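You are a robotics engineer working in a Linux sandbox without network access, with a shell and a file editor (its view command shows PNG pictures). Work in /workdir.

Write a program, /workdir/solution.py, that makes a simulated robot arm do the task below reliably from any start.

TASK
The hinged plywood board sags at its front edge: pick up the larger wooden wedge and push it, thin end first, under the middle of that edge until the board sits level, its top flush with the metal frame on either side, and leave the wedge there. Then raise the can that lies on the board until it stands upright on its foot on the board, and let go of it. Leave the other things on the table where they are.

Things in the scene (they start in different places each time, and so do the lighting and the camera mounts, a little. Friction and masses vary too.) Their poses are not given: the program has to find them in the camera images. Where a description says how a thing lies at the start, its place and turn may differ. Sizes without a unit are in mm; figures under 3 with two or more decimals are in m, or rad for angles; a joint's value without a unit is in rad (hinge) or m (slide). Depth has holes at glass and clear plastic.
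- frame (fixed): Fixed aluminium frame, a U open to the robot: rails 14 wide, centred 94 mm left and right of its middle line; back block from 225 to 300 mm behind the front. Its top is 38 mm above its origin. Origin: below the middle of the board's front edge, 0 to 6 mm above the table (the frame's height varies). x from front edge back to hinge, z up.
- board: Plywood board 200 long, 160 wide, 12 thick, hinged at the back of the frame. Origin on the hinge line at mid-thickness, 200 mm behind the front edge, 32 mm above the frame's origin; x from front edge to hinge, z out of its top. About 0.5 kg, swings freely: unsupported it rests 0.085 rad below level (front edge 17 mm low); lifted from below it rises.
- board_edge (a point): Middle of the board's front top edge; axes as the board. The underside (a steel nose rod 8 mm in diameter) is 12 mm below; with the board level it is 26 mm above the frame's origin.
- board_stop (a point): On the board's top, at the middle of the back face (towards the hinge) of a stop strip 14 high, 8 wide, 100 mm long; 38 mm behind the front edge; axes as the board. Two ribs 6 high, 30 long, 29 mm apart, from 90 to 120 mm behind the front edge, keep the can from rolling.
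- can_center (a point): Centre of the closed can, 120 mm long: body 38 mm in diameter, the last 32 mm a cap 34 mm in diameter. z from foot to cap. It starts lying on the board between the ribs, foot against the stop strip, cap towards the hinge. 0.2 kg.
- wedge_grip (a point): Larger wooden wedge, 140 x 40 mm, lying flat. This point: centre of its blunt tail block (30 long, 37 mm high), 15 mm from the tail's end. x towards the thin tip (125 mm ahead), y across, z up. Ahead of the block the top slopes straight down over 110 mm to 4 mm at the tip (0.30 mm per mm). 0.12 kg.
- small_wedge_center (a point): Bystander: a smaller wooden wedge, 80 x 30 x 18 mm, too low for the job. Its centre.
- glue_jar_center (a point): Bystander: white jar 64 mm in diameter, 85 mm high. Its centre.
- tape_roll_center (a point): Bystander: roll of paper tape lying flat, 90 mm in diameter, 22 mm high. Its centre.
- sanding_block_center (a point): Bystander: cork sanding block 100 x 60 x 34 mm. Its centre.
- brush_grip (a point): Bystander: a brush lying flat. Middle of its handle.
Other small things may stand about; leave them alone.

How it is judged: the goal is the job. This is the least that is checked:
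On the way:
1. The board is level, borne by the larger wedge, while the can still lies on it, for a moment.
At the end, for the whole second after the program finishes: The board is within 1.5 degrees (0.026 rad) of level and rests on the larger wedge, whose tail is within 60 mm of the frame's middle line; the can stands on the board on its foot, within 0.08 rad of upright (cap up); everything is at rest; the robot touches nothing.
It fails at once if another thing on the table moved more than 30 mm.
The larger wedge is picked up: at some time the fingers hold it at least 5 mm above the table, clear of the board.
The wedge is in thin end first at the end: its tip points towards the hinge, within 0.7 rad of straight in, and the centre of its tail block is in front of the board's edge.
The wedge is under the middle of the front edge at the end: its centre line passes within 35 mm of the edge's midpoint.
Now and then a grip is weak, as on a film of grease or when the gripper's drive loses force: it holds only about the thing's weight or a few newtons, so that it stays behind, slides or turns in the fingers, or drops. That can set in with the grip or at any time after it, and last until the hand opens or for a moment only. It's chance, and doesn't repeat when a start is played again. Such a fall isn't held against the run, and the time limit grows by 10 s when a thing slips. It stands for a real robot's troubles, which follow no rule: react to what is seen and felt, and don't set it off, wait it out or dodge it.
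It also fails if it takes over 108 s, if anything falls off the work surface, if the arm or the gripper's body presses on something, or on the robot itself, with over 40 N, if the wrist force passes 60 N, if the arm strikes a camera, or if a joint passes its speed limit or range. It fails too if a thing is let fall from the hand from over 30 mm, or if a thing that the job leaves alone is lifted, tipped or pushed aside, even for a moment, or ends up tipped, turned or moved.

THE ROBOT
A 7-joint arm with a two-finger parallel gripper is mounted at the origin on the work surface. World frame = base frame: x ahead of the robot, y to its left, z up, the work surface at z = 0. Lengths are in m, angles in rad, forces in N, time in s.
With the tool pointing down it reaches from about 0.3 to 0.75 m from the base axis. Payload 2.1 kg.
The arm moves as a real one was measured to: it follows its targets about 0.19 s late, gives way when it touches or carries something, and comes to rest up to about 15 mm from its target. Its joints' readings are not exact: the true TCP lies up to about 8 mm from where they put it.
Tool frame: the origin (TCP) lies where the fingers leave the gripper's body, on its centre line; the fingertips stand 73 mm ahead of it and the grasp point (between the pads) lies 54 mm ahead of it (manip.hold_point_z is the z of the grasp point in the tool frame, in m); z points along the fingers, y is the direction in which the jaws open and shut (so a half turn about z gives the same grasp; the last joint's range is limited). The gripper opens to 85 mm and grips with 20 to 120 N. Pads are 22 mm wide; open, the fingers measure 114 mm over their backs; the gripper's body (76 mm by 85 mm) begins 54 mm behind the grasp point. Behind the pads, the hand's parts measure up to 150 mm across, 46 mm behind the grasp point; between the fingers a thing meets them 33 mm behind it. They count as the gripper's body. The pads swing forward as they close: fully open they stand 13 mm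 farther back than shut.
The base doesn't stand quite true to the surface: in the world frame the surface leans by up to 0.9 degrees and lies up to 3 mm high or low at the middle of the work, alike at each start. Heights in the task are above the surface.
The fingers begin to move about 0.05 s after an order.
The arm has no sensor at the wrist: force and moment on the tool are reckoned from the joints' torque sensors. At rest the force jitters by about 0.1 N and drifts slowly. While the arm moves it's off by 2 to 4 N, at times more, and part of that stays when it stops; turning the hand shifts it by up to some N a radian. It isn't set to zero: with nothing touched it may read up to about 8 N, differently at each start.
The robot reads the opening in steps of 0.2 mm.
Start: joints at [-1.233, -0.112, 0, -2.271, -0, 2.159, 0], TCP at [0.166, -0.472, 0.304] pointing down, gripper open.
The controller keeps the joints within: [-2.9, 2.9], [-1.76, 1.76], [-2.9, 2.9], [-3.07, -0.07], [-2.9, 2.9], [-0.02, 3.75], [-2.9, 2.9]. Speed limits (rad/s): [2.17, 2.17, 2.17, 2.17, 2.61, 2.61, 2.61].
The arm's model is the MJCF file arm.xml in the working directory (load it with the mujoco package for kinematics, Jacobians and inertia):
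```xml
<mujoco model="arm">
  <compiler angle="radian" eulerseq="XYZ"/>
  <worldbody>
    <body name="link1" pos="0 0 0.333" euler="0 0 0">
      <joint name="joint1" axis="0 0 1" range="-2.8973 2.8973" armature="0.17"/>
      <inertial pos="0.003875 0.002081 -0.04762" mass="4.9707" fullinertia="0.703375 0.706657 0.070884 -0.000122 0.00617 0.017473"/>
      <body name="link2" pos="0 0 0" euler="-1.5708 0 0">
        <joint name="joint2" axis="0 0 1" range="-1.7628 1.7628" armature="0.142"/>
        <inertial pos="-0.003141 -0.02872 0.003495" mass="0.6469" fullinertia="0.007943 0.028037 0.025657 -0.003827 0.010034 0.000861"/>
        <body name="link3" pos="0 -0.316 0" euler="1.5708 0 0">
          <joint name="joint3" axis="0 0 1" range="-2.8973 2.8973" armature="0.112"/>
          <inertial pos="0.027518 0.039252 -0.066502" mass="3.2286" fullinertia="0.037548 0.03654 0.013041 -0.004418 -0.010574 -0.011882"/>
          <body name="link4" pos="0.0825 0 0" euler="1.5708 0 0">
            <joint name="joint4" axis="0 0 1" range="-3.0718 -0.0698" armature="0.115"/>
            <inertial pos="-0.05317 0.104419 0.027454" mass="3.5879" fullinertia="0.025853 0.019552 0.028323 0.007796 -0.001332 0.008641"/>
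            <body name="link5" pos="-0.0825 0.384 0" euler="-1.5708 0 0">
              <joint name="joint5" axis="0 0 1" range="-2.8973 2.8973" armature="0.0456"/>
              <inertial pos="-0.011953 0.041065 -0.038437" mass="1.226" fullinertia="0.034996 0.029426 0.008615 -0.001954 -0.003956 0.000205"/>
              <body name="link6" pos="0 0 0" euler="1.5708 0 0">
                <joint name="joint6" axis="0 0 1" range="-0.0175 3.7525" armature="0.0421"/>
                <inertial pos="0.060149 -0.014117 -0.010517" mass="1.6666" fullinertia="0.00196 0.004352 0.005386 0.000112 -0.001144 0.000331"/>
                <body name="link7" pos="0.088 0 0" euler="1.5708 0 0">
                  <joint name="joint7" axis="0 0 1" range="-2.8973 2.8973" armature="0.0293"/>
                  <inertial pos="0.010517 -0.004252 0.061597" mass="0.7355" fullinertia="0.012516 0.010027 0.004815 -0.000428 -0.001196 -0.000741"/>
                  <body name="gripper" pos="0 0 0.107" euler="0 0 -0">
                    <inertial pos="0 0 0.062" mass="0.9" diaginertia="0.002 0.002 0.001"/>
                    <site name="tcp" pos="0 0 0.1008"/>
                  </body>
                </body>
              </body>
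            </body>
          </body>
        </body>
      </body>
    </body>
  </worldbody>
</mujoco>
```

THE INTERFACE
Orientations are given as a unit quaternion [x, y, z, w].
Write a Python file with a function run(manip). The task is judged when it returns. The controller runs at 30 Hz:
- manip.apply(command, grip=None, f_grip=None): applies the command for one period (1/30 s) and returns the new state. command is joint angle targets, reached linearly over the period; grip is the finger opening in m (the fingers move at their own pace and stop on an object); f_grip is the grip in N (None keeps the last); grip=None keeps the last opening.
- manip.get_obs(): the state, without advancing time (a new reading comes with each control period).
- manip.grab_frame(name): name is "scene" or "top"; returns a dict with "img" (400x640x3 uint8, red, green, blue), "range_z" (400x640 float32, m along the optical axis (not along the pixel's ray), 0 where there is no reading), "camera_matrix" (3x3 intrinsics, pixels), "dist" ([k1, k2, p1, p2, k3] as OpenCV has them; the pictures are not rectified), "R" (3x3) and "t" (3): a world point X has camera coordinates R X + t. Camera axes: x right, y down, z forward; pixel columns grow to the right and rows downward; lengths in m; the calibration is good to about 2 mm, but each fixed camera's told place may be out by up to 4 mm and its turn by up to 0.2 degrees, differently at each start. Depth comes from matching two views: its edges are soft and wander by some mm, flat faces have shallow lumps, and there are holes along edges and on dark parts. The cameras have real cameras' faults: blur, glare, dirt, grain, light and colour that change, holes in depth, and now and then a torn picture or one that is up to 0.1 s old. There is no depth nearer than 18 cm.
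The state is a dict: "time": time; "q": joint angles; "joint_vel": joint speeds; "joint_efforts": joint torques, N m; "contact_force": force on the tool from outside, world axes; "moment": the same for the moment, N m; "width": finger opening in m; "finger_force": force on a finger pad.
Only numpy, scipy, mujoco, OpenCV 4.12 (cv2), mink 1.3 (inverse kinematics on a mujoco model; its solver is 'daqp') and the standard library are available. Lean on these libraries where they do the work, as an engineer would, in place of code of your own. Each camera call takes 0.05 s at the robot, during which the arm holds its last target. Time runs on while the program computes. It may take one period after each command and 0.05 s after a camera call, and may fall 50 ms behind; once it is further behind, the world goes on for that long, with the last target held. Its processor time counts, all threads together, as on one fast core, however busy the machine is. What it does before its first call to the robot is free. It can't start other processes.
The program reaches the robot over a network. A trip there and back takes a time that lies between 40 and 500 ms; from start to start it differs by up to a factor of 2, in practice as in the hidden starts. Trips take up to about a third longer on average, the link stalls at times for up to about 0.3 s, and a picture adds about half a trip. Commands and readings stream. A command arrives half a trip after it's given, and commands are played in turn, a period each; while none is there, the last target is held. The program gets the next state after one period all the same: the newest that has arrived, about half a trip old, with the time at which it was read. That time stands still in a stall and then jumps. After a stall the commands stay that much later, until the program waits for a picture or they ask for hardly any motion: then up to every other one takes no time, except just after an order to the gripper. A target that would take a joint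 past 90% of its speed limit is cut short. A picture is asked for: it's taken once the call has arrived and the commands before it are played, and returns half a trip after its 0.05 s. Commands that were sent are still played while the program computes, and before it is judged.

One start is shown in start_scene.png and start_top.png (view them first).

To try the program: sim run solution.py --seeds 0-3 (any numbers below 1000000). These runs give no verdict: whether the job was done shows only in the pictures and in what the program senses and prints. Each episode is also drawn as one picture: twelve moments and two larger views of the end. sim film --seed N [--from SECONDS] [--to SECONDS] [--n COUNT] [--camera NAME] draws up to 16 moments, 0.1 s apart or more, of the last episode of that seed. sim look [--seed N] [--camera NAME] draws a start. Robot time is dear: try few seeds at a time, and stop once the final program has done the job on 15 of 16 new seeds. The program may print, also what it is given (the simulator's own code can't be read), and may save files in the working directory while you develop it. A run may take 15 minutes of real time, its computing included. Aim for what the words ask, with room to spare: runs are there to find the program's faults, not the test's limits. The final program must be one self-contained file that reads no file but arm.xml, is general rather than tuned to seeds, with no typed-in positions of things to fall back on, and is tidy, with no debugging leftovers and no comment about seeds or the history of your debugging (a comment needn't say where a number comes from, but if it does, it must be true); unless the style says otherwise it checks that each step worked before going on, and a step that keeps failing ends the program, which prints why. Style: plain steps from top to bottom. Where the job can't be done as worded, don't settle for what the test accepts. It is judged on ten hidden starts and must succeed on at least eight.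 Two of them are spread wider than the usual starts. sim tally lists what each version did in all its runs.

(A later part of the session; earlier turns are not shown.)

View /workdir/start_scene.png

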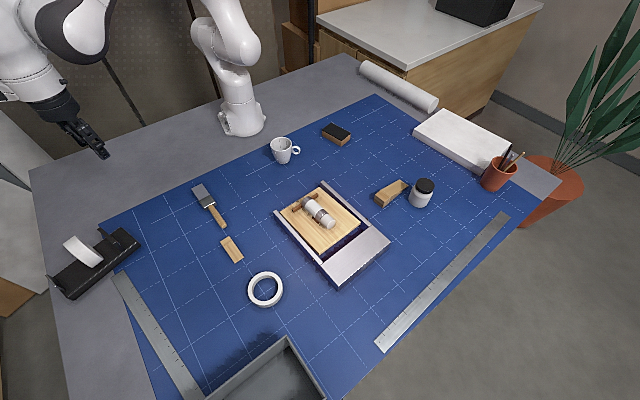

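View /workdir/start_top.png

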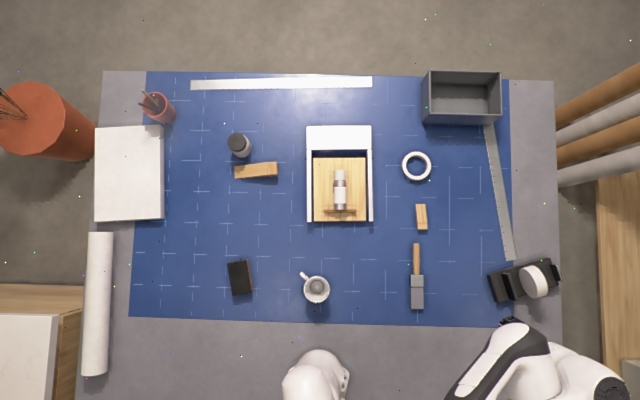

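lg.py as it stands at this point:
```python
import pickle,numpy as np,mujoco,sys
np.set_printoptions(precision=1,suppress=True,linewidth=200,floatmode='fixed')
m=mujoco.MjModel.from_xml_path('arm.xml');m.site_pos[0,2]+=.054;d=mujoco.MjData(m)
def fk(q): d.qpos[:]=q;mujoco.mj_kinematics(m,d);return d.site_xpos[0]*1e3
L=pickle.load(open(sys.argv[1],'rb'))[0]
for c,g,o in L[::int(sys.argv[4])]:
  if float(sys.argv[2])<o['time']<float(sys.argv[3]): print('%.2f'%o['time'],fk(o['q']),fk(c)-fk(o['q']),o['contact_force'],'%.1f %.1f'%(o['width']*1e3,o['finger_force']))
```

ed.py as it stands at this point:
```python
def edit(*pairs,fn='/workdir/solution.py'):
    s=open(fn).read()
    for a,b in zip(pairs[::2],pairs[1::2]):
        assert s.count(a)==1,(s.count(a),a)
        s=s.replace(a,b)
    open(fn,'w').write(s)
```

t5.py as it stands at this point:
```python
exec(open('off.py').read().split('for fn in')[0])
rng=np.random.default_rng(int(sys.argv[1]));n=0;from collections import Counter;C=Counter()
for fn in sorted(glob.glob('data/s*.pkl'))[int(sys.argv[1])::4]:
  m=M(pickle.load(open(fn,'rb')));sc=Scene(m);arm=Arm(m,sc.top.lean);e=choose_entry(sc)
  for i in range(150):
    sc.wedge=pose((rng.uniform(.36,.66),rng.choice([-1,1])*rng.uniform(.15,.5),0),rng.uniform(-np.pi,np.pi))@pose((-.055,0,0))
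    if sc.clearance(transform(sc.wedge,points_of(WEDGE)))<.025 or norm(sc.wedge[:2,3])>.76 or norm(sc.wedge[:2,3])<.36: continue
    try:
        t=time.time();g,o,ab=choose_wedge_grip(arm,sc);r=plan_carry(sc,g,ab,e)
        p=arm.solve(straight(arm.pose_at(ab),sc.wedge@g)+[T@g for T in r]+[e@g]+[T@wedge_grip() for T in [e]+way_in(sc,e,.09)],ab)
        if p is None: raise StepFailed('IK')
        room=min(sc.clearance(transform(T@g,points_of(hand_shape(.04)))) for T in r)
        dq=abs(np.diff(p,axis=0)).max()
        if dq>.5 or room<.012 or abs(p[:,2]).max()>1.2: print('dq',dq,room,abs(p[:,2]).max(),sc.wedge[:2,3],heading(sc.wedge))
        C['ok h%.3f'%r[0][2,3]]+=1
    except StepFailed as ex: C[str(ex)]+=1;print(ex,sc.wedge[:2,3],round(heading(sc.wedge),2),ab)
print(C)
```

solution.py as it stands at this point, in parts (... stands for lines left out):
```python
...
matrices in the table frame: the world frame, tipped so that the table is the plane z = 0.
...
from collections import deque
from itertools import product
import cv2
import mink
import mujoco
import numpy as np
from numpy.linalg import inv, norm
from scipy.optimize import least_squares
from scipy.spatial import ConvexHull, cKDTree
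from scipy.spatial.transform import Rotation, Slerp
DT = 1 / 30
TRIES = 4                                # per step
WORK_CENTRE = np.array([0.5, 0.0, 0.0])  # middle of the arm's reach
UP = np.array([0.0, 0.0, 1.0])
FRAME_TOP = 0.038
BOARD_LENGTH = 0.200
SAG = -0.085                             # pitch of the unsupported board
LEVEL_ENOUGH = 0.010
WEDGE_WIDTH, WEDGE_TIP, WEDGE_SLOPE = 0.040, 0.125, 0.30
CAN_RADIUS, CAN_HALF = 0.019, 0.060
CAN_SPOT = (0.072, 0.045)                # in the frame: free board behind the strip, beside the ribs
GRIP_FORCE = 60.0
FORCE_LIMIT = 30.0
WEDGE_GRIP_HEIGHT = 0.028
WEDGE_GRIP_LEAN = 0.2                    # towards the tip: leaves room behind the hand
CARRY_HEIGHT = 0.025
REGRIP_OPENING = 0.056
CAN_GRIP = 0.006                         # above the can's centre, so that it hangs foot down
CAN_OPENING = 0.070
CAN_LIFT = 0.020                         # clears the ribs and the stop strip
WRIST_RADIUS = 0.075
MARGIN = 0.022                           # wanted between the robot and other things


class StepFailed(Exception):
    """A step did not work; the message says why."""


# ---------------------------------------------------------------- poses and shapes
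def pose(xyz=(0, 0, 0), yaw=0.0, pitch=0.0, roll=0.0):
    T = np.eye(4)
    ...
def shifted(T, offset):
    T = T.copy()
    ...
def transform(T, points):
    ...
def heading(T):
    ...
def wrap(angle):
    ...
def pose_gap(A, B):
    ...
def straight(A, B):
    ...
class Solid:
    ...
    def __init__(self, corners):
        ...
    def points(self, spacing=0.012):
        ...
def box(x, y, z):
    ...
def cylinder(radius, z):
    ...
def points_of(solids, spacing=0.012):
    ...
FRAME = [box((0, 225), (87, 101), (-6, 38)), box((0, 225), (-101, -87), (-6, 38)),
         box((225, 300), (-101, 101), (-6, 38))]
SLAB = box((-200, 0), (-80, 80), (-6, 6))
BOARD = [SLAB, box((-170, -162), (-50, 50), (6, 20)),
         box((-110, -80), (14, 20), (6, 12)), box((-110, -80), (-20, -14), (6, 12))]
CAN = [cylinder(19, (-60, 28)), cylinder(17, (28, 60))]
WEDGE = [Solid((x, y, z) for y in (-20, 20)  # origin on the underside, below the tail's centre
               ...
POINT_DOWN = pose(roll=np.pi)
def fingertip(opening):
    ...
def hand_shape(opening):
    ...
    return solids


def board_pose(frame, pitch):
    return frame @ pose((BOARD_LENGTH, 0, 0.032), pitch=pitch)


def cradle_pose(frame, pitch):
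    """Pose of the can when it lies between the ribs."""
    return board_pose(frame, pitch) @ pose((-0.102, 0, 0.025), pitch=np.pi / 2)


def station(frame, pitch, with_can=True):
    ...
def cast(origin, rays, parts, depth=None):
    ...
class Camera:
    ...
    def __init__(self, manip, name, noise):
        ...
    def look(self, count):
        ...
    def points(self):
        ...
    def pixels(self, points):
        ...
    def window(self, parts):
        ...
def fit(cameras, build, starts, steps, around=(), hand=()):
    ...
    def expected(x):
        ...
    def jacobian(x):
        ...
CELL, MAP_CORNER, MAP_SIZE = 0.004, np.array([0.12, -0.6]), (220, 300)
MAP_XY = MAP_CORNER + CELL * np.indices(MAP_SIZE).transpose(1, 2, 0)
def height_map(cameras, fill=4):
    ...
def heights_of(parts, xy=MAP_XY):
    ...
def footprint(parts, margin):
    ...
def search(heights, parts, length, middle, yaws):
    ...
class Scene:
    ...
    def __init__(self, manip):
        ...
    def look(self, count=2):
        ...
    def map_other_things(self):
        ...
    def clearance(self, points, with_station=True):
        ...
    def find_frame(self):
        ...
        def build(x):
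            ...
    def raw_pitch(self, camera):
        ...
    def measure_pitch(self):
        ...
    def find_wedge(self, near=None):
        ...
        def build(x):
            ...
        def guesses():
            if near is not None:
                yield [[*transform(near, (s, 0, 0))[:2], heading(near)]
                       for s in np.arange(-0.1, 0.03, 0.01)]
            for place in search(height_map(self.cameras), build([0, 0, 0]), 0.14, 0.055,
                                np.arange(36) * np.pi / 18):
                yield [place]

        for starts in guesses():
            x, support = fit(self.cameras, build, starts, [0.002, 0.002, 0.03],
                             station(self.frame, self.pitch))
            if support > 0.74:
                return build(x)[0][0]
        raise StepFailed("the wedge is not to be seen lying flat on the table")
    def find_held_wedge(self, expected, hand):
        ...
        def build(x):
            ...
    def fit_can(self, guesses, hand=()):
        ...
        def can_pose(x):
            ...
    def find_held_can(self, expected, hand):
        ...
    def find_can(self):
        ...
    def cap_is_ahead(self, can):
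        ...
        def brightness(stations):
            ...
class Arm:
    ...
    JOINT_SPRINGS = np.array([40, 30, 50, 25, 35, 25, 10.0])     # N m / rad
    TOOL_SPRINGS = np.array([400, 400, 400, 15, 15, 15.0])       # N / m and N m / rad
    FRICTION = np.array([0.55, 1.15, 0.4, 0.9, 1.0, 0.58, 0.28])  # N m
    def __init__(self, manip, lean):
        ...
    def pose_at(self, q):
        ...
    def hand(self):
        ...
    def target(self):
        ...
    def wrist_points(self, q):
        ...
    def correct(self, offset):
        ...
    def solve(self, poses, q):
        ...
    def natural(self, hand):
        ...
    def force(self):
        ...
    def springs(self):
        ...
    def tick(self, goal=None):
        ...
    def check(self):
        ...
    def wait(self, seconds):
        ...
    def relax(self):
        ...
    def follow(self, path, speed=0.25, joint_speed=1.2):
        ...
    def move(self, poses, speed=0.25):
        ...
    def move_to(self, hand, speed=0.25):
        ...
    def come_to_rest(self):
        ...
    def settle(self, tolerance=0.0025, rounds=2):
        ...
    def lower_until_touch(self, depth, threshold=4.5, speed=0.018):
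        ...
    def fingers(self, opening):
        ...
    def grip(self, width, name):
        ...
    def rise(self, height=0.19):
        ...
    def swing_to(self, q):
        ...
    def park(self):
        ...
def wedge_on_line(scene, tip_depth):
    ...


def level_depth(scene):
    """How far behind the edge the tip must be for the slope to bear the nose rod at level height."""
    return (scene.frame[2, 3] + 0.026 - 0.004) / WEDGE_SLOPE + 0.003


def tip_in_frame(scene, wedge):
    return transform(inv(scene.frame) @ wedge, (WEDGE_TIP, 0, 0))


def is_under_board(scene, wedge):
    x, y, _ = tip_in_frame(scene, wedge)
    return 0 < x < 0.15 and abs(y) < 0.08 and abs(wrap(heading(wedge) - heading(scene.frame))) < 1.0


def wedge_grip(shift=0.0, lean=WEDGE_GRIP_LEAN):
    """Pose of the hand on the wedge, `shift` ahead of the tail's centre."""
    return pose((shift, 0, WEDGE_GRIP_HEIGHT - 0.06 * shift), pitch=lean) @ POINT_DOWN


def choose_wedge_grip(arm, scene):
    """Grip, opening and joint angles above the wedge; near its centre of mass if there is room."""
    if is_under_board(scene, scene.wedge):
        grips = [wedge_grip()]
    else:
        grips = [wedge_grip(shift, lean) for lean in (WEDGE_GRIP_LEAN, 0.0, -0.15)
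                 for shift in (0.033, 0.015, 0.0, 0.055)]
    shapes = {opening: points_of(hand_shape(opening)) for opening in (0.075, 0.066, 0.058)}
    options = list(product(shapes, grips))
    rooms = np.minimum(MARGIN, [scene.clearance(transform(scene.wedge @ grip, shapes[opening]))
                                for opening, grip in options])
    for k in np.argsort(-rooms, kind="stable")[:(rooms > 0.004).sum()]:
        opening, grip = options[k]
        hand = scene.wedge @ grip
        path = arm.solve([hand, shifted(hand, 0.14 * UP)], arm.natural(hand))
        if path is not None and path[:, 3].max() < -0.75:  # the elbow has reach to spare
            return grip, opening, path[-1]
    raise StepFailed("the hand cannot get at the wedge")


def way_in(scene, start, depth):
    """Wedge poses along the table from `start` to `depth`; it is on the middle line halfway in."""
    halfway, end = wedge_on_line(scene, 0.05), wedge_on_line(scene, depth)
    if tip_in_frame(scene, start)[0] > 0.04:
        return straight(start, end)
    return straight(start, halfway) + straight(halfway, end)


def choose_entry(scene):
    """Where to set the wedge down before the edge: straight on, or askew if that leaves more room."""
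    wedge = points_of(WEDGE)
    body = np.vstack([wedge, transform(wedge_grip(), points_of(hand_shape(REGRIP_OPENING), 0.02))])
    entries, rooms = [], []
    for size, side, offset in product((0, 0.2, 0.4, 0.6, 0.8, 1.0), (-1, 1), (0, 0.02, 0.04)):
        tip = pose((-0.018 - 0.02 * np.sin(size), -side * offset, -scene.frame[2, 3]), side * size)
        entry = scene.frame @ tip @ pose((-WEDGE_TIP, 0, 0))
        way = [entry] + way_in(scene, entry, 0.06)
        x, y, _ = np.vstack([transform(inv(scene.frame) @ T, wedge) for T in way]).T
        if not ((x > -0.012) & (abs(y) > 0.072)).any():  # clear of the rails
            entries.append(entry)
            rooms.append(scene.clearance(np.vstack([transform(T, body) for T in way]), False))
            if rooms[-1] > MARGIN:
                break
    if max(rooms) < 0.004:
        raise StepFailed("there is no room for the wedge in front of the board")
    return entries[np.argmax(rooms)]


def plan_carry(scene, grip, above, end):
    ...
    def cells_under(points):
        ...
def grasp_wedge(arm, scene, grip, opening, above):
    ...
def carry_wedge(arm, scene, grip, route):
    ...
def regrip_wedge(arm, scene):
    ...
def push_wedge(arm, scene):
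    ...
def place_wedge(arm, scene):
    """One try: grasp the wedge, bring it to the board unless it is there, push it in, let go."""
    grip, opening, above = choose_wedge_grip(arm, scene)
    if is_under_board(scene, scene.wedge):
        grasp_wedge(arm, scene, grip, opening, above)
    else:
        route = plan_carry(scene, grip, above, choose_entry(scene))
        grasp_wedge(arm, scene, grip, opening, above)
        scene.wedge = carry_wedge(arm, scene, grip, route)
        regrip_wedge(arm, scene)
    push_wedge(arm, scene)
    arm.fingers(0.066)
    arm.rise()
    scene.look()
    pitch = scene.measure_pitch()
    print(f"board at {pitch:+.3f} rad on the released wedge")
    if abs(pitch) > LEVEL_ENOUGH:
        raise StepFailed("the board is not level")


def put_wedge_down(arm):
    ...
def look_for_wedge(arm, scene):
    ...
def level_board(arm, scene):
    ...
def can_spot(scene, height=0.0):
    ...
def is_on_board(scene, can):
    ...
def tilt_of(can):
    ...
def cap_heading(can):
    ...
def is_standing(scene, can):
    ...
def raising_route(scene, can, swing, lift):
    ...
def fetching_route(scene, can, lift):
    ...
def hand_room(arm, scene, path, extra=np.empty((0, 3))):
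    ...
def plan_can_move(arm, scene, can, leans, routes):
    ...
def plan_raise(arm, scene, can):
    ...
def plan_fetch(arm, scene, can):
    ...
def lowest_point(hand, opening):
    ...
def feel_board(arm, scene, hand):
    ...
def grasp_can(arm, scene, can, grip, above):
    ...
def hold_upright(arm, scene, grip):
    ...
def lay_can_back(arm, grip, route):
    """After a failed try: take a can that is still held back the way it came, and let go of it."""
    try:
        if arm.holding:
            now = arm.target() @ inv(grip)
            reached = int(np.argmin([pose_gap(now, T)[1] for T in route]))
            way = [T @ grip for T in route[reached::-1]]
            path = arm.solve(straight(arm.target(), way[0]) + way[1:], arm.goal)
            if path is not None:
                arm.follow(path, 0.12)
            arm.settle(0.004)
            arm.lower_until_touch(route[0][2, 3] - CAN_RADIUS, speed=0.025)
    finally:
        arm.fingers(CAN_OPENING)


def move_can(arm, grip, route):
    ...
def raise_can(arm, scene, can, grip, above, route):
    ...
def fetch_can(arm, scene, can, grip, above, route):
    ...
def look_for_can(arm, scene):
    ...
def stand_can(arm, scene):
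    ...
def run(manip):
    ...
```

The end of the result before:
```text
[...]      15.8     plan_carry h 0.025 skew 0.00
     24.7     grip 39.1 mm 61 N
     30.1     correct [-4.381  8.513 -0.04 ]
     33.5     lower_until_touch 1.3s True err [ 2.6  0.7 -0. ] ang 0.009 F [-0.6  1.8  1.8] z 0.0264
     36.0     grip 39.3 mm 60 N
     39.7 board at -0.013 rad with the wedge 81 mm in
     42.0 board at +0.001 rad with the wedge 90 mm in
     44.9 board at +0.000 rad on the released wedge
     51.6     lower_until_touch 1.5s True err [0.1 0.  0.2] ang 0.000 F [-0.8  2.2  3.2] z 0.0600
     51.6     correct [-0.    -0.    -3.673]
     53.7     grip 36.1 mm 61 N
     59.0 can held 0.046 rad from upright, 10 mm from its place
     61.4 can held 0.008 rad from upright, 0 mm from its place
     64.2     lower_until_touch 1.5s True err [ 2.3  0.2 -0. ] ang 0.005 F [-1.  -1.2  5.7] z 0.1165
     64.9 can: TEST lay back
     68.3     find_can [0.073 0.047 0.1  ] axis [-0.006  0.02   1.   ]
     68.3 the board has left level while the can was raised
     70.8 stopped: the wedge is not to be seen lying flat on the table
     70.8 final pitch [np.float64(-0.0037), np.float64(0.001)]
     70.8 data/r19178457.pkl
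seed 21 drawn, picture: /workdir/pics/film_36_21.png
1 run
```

```bash
cd /workdir; tail -14 ob.txt; grep fit oa.txt; python lg.py data/r19194616.pkl 27 45 8
```

View /workdir/pics/film_35_20.png

```text
     64.2     lower_until_touch 1.5s True err [ 2.3  0.2 -0. ] ang 0.005 F [-1.  -1.2  5.7] z 0.1165
     64.9 can: TEST lay back
     68.3     fit [-0.002 -0.001  0.002 -0.021 -0.002] 0.87
     68.3     find_can [0.073 0.047 0.1  ] axis [-0.006  0.02   1.   ]
     68.3 the board has left level while the can was raised
     70.8     fit [ 0.555  0.029 -0.204] 0.73
     70.8     fit [ 0.309 -0.255  2.668] 0.33
     70.8     fit [0.337 0.297 3.804] 0.62
     70.8     fit [0.335 0.286 2.129] 0.57
     70.8 stopped: the wedge is not to be seen lying flat on the table
     70.8 final pitch [np.float64(-0.0037), np.float64(0.001)]
     70.8 data/r19178457.pkl
seed 21 drawn, picture: /workdir/pics/film_36_21.png
1 run
      0.0     fit [0.616 0.21  1.557] 0.96
     14.6     fit [0.616 0.21  1.557] 0.92
     33.1     fit [-0.007 -0.001  0.002  0.021] 0.95
     50.4     fit [ 0.001  0.     0.001 -0.016  0.01 ] 0.89
     64.9     fit [ 0.     0.001 -0.002  0.006 -0.011] 0.90
     70.8     fit [ 0.003 -0.     0.001  0.004  0.007] 0.83
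27.09 [457.9 185.1  69.6] [-56.8 -74.6  11.0] [ 3.0 -6.7 -0.8] 39.3 60.6
27.32 [430.6 149.8  69.9] [-50.6 -87.5  10.5] [ 1.4 -8.6 -0.7] 39.3 60.6
27.62 [402.2  96.1  70.3] [-34.2 -65.5   9.9] [ 2.1 -6.5 -1.6] 39.3 60.5
27.84 [385.4  53.9  70.5] [-23.3 -38.5   9.7] [ 0.9 -5.7 -2.1] 39.3 60.4
28.15 [370.5  25.4  72.2] [-12.7 -20.3   7.8] [ 1.5 -5.7 -0.9] 39.3 60.4
28.43 [364.6  15.8  73.4] [ -8.0 -12.0   9.4] [ 0.8 -3.4 -0.7] 39.3 60.3
28.69 [361.3   8.6  74.7] [-4.8 -7.5  7.7] [-0.9 -2.7 -2.1] 39.3 60.3
28.91 [362.0   6.1  76.9] [-6.4 -7.1  4.0] [-0.7 -2.7 -1.3] 39.3 60.3
29.18 [360.4   3.4  76.9] [-5.4 -5.5  3.0] [-1.1 -1.9 -1.6] 39.3 60.3
29.38 [359.0   1.6  76.0] [-4.0 -3.8  3.7] [-1.8 -3.0 -0.6] 39.3 60.3
29.74 [357.7  -0.2  75.2] [-2.7 -1.9  4.6] [-1.1 -2.9 -0.4] 39.3 60.3
30.02 [357.7  -0.3  75.3] [-8.2 -4.5  2.3] [-1.4 -2.9 -0.1] 39.3 60.3
30.13 [357.7  -0.3  75.3] [-8.7 -4.8  2.1] [-1.5 -3.0 -0.0] 39.3 60.3
30.56 [353.2  -1.2  73.4] [-3.4 -3.6  2.4] [-1.4 -3.7 -1.3] 39.3 60.3
30.82 [352.9  -1.5  73.5] [  0.6  -0.7 -19.5] [-2.2 -3.9 -1.2] 39.3 60.3
31.05 [353.3  -2.3  71.3] [  0.7   0.7 -20.0] [-2.8 -2.7 -0.4] 39.3 60.3
31.36 [351.2  -3.6  54.7] [ 2.8  2.0 -3.3] [-0.8 -4.0 -1.0] 39.3 60.3
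31.61 [350.1  -2.3  51.0] [3.9 0.7 0.4] [ 0.2 -5.0 -1.1] 39.3 60.4
31.89 [350.2  -1.7  51.0] [ 9.1 -0.2  9.4] [ 0.2 -5.7 -1.1] 39.3 60.4
32.15 [354.9  -0.0  53.4] [ 4.4 -1.9  7.2] [-1.0 -4.9 -2.6] 39.3 60.4
32.42 [358.3   0.8  56.0] [-2.3 -4.6  3.0] [-1.4 -3.6 -3.0] 39.3 60.4
32.69 [358.3   0.7  56.1] [-7.1 -7.2  0.6] [-1.1 -3.5 -3.3] 39.3 60.4
32.97 [355.8  -0.4  54.9] [-4.7 -6.1  1.8] [-1.4 -3.7 -3.9] 39.3 60.4
34.78 [353.8  -0.7  53.9] [-0.5 -2.5 -2.4] [-0.8 -2.9 -3.3] 39.3 60.4
35.04 [353.8  -0.7  53.9] [ 2.4 -0.2 -9.1] [-1.0 -3.1 -3.2] 39.3 60.4
35.30 [354.9  -1.8  51.6] [13.8  6.2 -7.5] [-0.9 -3.5 -1.8] 39.3 60.4
35.53 [357.3  -2.1  46.4] [15.7  7.3 -4.8] [-1.3 -3.4 -2.1] 39.3 60.4
35.84 [362.1   0.9  43.8] [ 8.7  4.3 -6.2] [-0.1 -4.1 -1.4] 39.3 60.4
36.11 [368.6  -0.9  42.8] [-0.4  5.9 -7.7] [ 0.1 -3.6 -2.6] 39.3 60.4
36.33 [366.9  -0.5  38.9] [ 3.5  7.5 -5.9] [ 1.1 -4.0 -1.4] 39.3 60.4
36.64 [363.1   0.2  34.5] [ 8.9  8.1 -5.4] [-0.4 -4.1 -1.1] 39.3 60.4
36.91 [365.0   1.7  33.2] [ 6.5  6.3 -9.5] [-1.5 -3.2 -1.0] 39.3 60.4
37.17 [366.8   3.7  30.1] [  2.3   2.0 -12.9] [-1.4 -3.3 -1.0] 39.3 60.4
37.43 [368.0   3.8  26.5] [ -0.7   0.1 -12.8] [-2.9 -3.3  6.2] 39.3 61.1
37.70 [370.3   2.8  26.7] [0.1 0.4 2.3] [-4.1 -2.4 11.5] 39.3 62.0
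37.97 [371.4   3.1  27.1] [-1.0  0.0  1.9] [-3.2 -2.8  0.2] 39.3 60.6
38.23 [375.6   5.9  28.8] [-6.4 -2.4 -1.1] [-1.5 -1.3 -2.1] 39.3 60.4
38.51 [375.1   5.4  28.7] [-6.1 -1.9 -1.2] [-2.1 -1.4 -0.9] 55.5 0.0
38.78 [374.7   5.7  28.5] [-4.8 -5.1 -1.6] [-1.8 -1.4 -1.1] 55.9 0.0
39.04 [374.5   5.3  28.2] [-3.9 -7.3  0.7] [-2.4 -1.6 -1.1] 55.9 0.0
39.31 [372.8   3.0  26.4] [-6.5  1.6  1.0] [-1.9 -4.7 -0.5] 55.9 0.0
39.55 [367.3   1.5  26.1] [-3.4  1.2  1.5] [-2.9 -3.2  0.7] 55.9 0.0
39.78 [361.8  -3.1  29.0] [ 2.2  5.1 -1.6] [-0.9 -1.3 -0.2] 55.9 0.0
40.08 [364.4  -2.0  30.3] [-0.4  4.0 -2.9] [ 0.4 -2.3  0.7] 55.9 0.0
40.35 [363.8   1.3  28.3] [-3.8 -1.4  1.2] [ 1.5 -3.0  1.0] 55.9 0.0
40.62 [363.7   1.4  28.2] [-9.5 -4.9  4.3] [ 1.6 -3.2  1.3] 55.9 0.0
40.89 [362.5   1.2  28.5] [-8.4 -4.8  4.1] [ 1.7 -3.0  2.0] 55.9 0.0
41.17 [361.1  -0.6  29.5] [-7.0 -3.0  3.1] [ 0.3 -3.1  2.4] 55.9 0.0
41.44 [360.9  -1.0  29.7] [-6.8 -2.6  2.9] [ 0.3 -2.6  2.0] 55.9 0.0
41.70 [361.0  -1.5  30.5] [-6.9 -2.0  2.1] [ 0.7 -2.4 -0.1] 38.9 60.2
41.96 [360.1  -1.3  30.1] [ 4.3  0.7 -0.4] [ 1.0 -2.7  1.1] 38.9 60.4
42.21 [360.1  -1.3  30.1] [13.7  1.4 -1.5] [ 0.8 -2.8  0.7] 38.9 60.4
42.50 [365.4   0.1  30.6] [21.5 -0.2 -2.2] [ 0.5 -2.7  0.1] 38.9 60.2
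42.77 [372.2   0.0  30.3] [30.6 -0.2 -2.1] [-0.4 -1.3 -0.3] 38.9 60.2
43.04 [384.6  -0.1  30.6] [34.7 -0.2 -2.5] [-2.6 -3.3  0.0] 38.9 60.5
43.31 [395.2  -0.2  30.4] [38.9 -0.2 -2.5] [-5.9 -3.6  2.7] 38.9 60.7
43.58 [411.2   0.0  30.3] [34.2 -0.3 -2.2] [-4.4 -3.3  1.4] 38.9 60.6
43.82 [424.3   0.4  30.0] [27.0 -0.8 -2.1] [-3.7 -3.4 -0.0] 38.9 60.6
44.10 [436.8   0.8  29.9] [15.4 -1.2 -2.0] [-3.6 -3.1  1.8] 38.9 60.7
44.36 [443.1   1.0  29.9] [ 9.0 -1.4 -2.0] [-2.6 -4.7  1.9] 38.9 60.7
```

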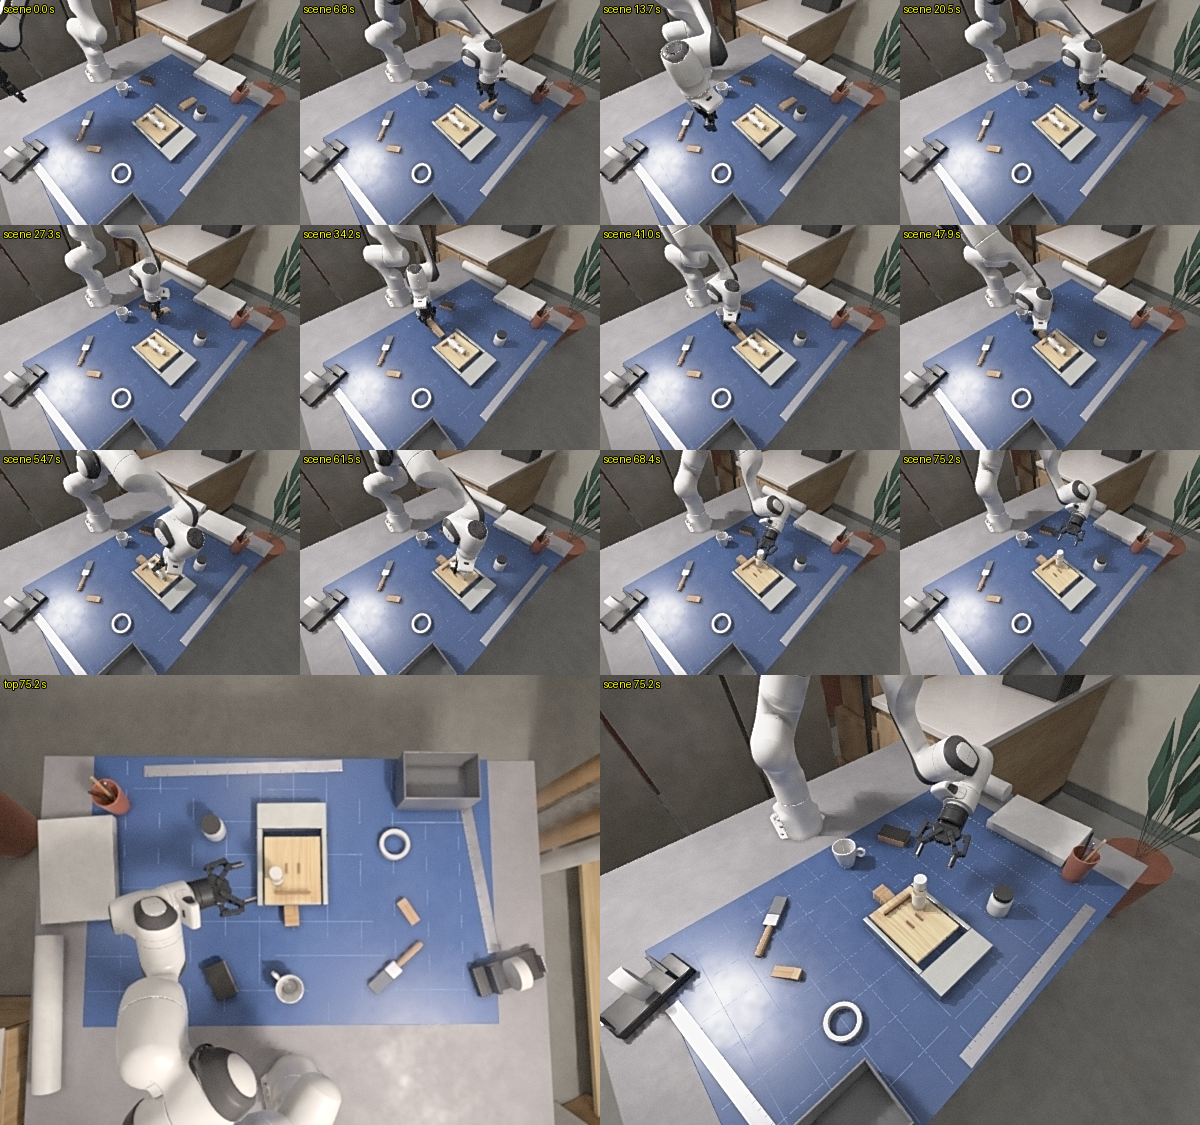

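```bash
cd /workdir; python - <<'E'
from ed import edit
edit('def choose_entry(scene):','def choose_entry(scene, grip):',
'''    body = np.vstack([wedge, transform(wedge_grip(), points_of(hand_shape(REGRIP_OPENING), 0.02))])
''','''    hand = points_of(hand_shape(REGRIP_OPENING), 0.02)
    pushing = np.vstack([wedge, transform(wedge_grip(), hand)])
''','''            entries.append(entry)
            rooms.append(scene.clearance(np.vstack([transform(T, body) for T in way]), False))
''','''            swept = np.vstack([transform(entry @ grip, hand)] + [transform(T, pushing) for T in way])
            wrist = transform(entry @ grip, (0, 0, -0.26))
            entries.append(entry)
            rooms.append(min(scene.clearance(swept, with_station=False),
                             norm(wrist[:2]) - NEAREST_WRIST))
''','choose_entry(scene))','choose_entry(scene, grip))',
'WRIST_RADIUS = 0.075\n','WRIST_RADIUS = 0.075\nNEAREST_WRIST = 0.34                     # from the base axis, before the elbow is folded up\n',
'''    rooms = np.minimum(MARGIN, [scene.clearance(transform(scene.wedge @ grip, shapes[opening]))
                                for opening, grip in options])
''','''    rooms = np.array([min(scene.clearance(transform(scene.wedge @ grip, shapes[opening])),
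                          (opening - WEDGE_WIDTH) / 2 + 0.004) for opening, grip in options])
''','''            if support > 0.74:
                return build(x)[0][0]
''','''            wedge = build(x)[0][0]
            if support > (0.55 if is_under_board(self, wedge) else 0.74):
                return wedge
''','''            path = arm.solve(straight(arm.target(), way[0]) + way[1:], arm.goal)
            if path is not None:
                arm.follow(path, 0.12)
''','''            way = straight(arm.target(), way[0]) + way[1:]
            while len(way) > 1 and arm.solve(way, arm.goal) is None:
                way.pop()
            arm.move(way, 0.12)
''')
s=open('solution.py').read()
a=s.index('def tip_in_frame(');b=s.index('def wedge_grip(')
s=s[:a]+s[b:]
s=s.replace('''def cradle_pose(''','''def tip_in_frame(frame, wedge):
    return transform(inv(frame) @ wedge, (WEDGE_TIP, 0, 0))


def is_under_board(frame, wedge):
    x, y, _ = tip_in_frame(frame, wedge)
    return 0 < x < 0.15 and abs(y) < 0.08 and abs(wrap(heading(wedge) - heading(frame))) < 1.0


def cradle_pose(''').replace('is_under_board(scene,','is_under_board(scene.frame,').replace('is_under_board(self,','is_under_board(self.frame,').replace('tip_in_frame(scene,','tip_in_frame(scene.frame,')
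open('solution.py','w').write(s)
E
sed -i 's/;e=choose_entry(sc)//; s/r=plan_carry(sc,g,ab,e)/e=choose_entry(sc,g);r=plan_carry(sc,g,ab,e)/; s/range(150)/range(90)/; s/if dq>.5 or/if p[:,3].min()<-2.9: print("q4",p[:,3].min(),g[:3,2],heading(e))\n        if dq>.5 or/' t5.py
for i in 0 1 2 3; do OMP_NUM_THREADS=1 python t5.py $i > o$i.txt 2>&1 & done; wait; cat o?.txt
cat >> x2.py <<'E'
_gc=grasp_can
def grasp_can(*a):
    if _c[0]==1: _S['n']=99
    return _gc(*a)
E
( cat solution.py; echo VERB=0; cat harness.py; echo "SLIPS=[(100,3.3,4.0,.06)]"; cat slip.py x2.py ) > dev_a.py; ( cat solution.py; echo VERB=0; cat harness.py x3.py ) > dev_b.py
sim run dev_a.py --seeds 20 > oa.txt & sim run dev_b.py --seeds 21 > ob.txt; wait; cat oa.txt ob.txt | grep -v -E " fit|grip 3"
```

```text
dq 0.30869474189715596 0.05473364766036829 1.8859320331587994 [0.448 0.199] -2.6997197704546965
dq 0.1264768852509599 0.035306285717113 1.2081611120906979 [ 0.537 -0.215] 2.7254504417521392
Counter({'ok h0.025': 36, 'ok h0.045': 11, 'ok h0.070': 5})
dq 0.7351319439759882 0.05627927039147169 2.467422849564306 [0.427 0.33 ] -2.2796027405396826
Counter({'ok h0.025': 58, 'ok h0.045': 24, 'ok h0.070': 2})
dq 0.5371704750577653 0.026253743137703307 0.563746569723745 [0.653 0.16 ] 2.994795411519074
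dq 0.1643919073221256 0.08354471253178049 1.2407570693264598 [0.52  0.218] -2.8610390980266995
the hand cannot get at the wedge [0.636 0.371] -2.54 [ 0.444 -0.125 -0.031 -2.502 -0.194  2.239 -0.764]
Counter({'ok h0.025': 54, 'ok h0.045': 15, 'the hand cannot get at the wedge': 1})
the hand cannot get at the wedge [0.605 0.203] -0.12 [ 0.458  0.189  0.053 -2.112  0.221  2.205  1.   ]
dq 0.8435813715141748 0.03217993674092501 0.7200131026431924 [ 0.366 -0.331] -1.2388717406980791
Counter({'ok h0.025': 36, 'ok h0.045': 24, 'ok h0.070': 11, 'the hand cannot get at the wedge': 1})
seed 20: ran (75.19 s, 0.78 s of it while the program computed)
  peaks (forces smoothed over 0.04 s; joint_speed as a share of its limit): {'wrist_N': 15.27, 'joint_speed': 0.6}
  printed:
      0.0     fit [0.616 0.21  1.557] 0.96
      0.0     choose_wedge_grip [0.    0.    0.028] 0.058 frame [ 0.497  0.    -0.   ] 0.01
      0.0     plan_carry h 0.045 skew 0.00
      9.8     grip 39.3 mm 60 N
     10.8 wedge: the thing slipped out of the fingers
     14.6     fit [0.616 0.21  1.557] 0.92
     14.6     choose_wedge_grip [0.    0.    0.028] 0.058 frame [ 0.497  0.    -0.   ] 0.01
     14.6     plan_carry h 0.045 skew 0.00
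     23.4     grip 39.3 mm 60 N
     33.1     fit [-0.007 -0.001  0.002  0.021] 0.95
     33.1     correct [-6.912 -1.153  0.008]
     38.1     lower_until_touch 1.9s True err [5.9 1.3 1.3] ang 0.018 F [-3.3 -1.6 -1.5] z 0.0272
     41.7     grip 38.9 mm 60 N
     44.5 board at +0.011 rad with the wedge 68 mm in
     47.4 board at +0.003 rad with the wedge 61 mm in
     50.4 board at +0.003 rad on the released wedge
     50.4     fit [ 0.001  0.     0.001 -0.016  0.01 ] 0.89
     57.2     lower_until_touch 1.5s True err [ 0.1 -0.   0. ] ang 0.000 F [-2.8 -2.2  6. ] z 0.0563
     57.2     correct [-0.    -0.    -3.272]
     59.2     grip 36.1 mm 61 N
     64.9     fit [ 0.     0.001 -0.002  0.006 -0.011] 0.90
     64.9 can held 0.008 rad from upright, 2 mm from its place
     68.2     lower_until_touch 3.3s True err [1.  0.1 0.1] ang 0.003 F [-0.4 -0.4 -2.4] z 0.1115
     70.8     fit [ 0.003 -0.     0.001  0.004  0.007] 0.83
     70.8 done: the can stands, the board is at +0.003 rad
     70.8 final pitch [np.float64(0.0049), np.float64(0.0048)]
     70.8 data/r19194616.pkl
seed 20 drawn, picture: /workdir/pics/film_35_20.png
1 run
seed 21: ran (75.26 s, 1.02 s of it while the program computed)
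  peaks (forces smoothed over 0.04 s; joint_speed as a share of its limit): {'wrist_N': 8.97, 'joint_speed': 0.65}
  printed:
      0.0     fit [0.497 0.324 3.761] 0.95
      0.0     choose_wedge_grip [0.033 0.    0.026] 0.075 frame [0.589 0.019 0.004] -0.23
      0.0     plan_carry h 0.025 skew 0.00
     10.2 wedge: the grip on the wedge is weak
     15.8     fit [ 0.494  0.328 -2.525] 0.96
     15.8     choose_wedge_grip [0.033 0.    0.026] 0.075 frame [0.589 0.019 0.004] -0.23
     15.8     plan_carry h 0.025 skew 0.00
     24.7     grip 39.1 mm 61 N
     30.1     fit [-0.006  0.007  0.001  0.013] 0.87
     30.1     correct [-4.381  8.513 -0.04 ]
     33.5     lower_until_touch 1.3s True err [ 2.6  0.7 -0. ] ang 0.009 F [-0.6  1.8  1.8] z 0.0264
     36.0     grip 39.3 mm 60 N
     39.7 board at -0.013 rad with the wedge 81 mm in
     42.0 board at +0.001 rad with the wedge 90 mm in
     44.9 board at +0.000 rad on the released wedge
     44.9     fit [ 0.    -0.    -0.     0.006  0.028] 0.94
     51.6     lower_until_touch 1.5s True err [0.1 0.  0.2] ang 0.000 F [-0.8  2.2  3.2] z 0.0600
     51.6     correct [-0.    -0.    -3.673]
     53.7     grip 36.1 mm 61 N
     59.0     fit [ 0.002 -0.007 -0.005 -0.018 -0.043] 0.86
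     59.0 can held 0.046 rad from upright, 10 mm from its place
     61.4     fit [-0.002  0.001 -0.002 -0.003 -0.008] 0.86
     61.4 can held 0.008 rad from upright, 0 mm from its place
     64.2     lower_until_touch 1.5s True err [ 2.3  0.2 -0. ] ang 0.005 F [-1.  -1.2  5.7] z 0.1165
     64.9 can: TEST lay back
     68.3     fit [-0.002 -0.001  0.002 -0.021 -0.002] 0.87
     68.3     find_can [0.073 0.047 0.1  ] axis [-0.006  0.02   1.   ]
     68.3 the board has left level while the can was raised
     70.8     fit [ 0.555  0.029 -0.204] 0.73
     70.8     fit [ 0.309 -0.255  2.668] 0.33
     70.8     fit [0.337 0.297 3.804] 0.62
     70.8     fit [0.335 0.286 2.129] 0.57
     70.8 stopped: the wedge is not to be seen lying flat on the table
     70.8 final pitch [np.float64(-0.0037), np.float64(0.001)]
     70.8 data/r19178457.pkl
seed 21 drawn, picture: /workdir/pics/film_36_21.png
1 run
seed 20: ran (89.93 s, 1.24 s of it while the program computed)
  peaks (forces smoothed over 0.04 s; joint_speed as a share of its limit): {'wrist_N': 8.69, 'joint_speed': 0.65}
  printed:
      0.0     choose_wedge_grip [0.    0.    0.028] 0.058 frame [ 0.497  0.    -0.   ] 0.01
      0.0     plan_carry h 0.045 skew -0.80
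     17.5     correct [-6.009 -0.15   0.03 ]
     21.4     lower_until_touch 1.6s True err [ 2.8  0.8 -0.1] ang 0.012 F [-2.3  0.2  1.4] z 0.0269
     28.4 board at -0.009 rad with the wedge 68 mm in
     31.1 board at -0.001 rad with the wedge 74 mm in
     34.1 board at -0.000 rad on the released wedge
     41.0     lower_until_touch 1.5s True err [0.2 0.  0.2] ang 0.000 F [-1.6 -2.6  6.3] z 0.0560
     41.0     correct [-0.    -0.    -3.253]
     45.8 *** forced slip 100 3.3
     47.9 can: the thing slipped out of the fingers
     50.9     find_can [0.118 0.001 0.058] axis [ 0.999  0.043 -0.02 ]
     50.9 can: taking it back to the ribs first
     63.8     lower_until_touch 2.4s True err [ 0.2 -0.   0.4] ang 0.001 F [-3.9 -2.3  3.3] z 0.0642
     67.0     find_can [0.107 0.    0.057] axis [ 0.999  0.043 -0.028]
     79.5 can held 0.038 rad from upright, 4 mm from its place
     83.0     lower_until_touch 3.5s True err [1.1 0.1 0.2] ang 0.003 F [-0.1  0.5 -0.9] z 0.1134
     85.7 done: the can stands, the board is at +0.001 rad
     85.7 final pitch [np.float64(-0.0022), np.float64(-0.0011)]
     85.7 data/r19741877.pkl
seed 20 drawn, picture: /workdir/pics/film_37_20.png
1 run
seed 21: stopped at 108.01 s: out of time (108.01 s, 0.91 s of it while the program computed)
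  peaks (forces smoothed over 0.04 s; joint_speed as a share of its limit): {'wrist_N': 8.7, 'joint_speed': 0.64}
  printed:
      0.0     choose_wedge_grip [0.033 0.    0.026] 0.075 frame [0.589 0.019 0.004] -0.23
      0.0     plan_carry h 0.025 skew 0.00
     15.6     correct [-4.186  8.529 -0.043]
     19.4     lower_until_touch 1.6s True err [2.4 0.7 0.2] ang 0.009 F [-0.1  0.1  1.9] z 0.0263
     25.5 board at -0.008 rad with the wedge 81 mm in
     27.8 board at -0.001 rad with the wedge 87 mm in
     30.7 board at -0.003 rad on the released wedge
     37.3     lower_until_touch 1.5s True err [0.1 0.  0.2] ang 0.000 F [-1.3  1.6  5.4] z 0.0598
     37.3     correct [-0.    -0.    -3.504]
     44.6 can held 0.029 rad from upright, 6 mm from its place
     47.6 can held 0.025 rad from upright, 4 mm from its place
     55.4     lower_until_touch 1.8s True err [0.1 0.  0.1] ang 0.000 F [-0.   0.6  2.7] z 0.0700
     56.0 can: TEST lay back
     58.8     find_can [0.104 0.    0.056] axis [ 1.    -0.006 -0.019]
     71.7 can held 0.047 rad from upright, 8 mm from its place
     74.2 can held 0.012 rad from upright, 1 mm from its place
     77.2     lower_until_touch 3.0s True err [1.1 0.  0. ] ang 0.002 F [0.8 0.2 1. ] z 0.1148
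     79.8 the board has left level while the can was raised
     84.6     choose_wedge_grip [0.    0.    0.028] 0.075 frame [0.589 0.019 0.004] -0.23
     95.6 board at -0.013 rad with the wedge 81 mm in
     98.6 board at -0.006 rad with the wedge 90 mm in
    101.0 board at +0.004 rad with the wedge 94 mm in
    103.3 board at +0.001 rad with the wedge 91 mm in
    106.3 board at +0.002 rad on the released wedge
seed 21 drawn, picture: /workdir/pics/film_38_21.png
1 run
```

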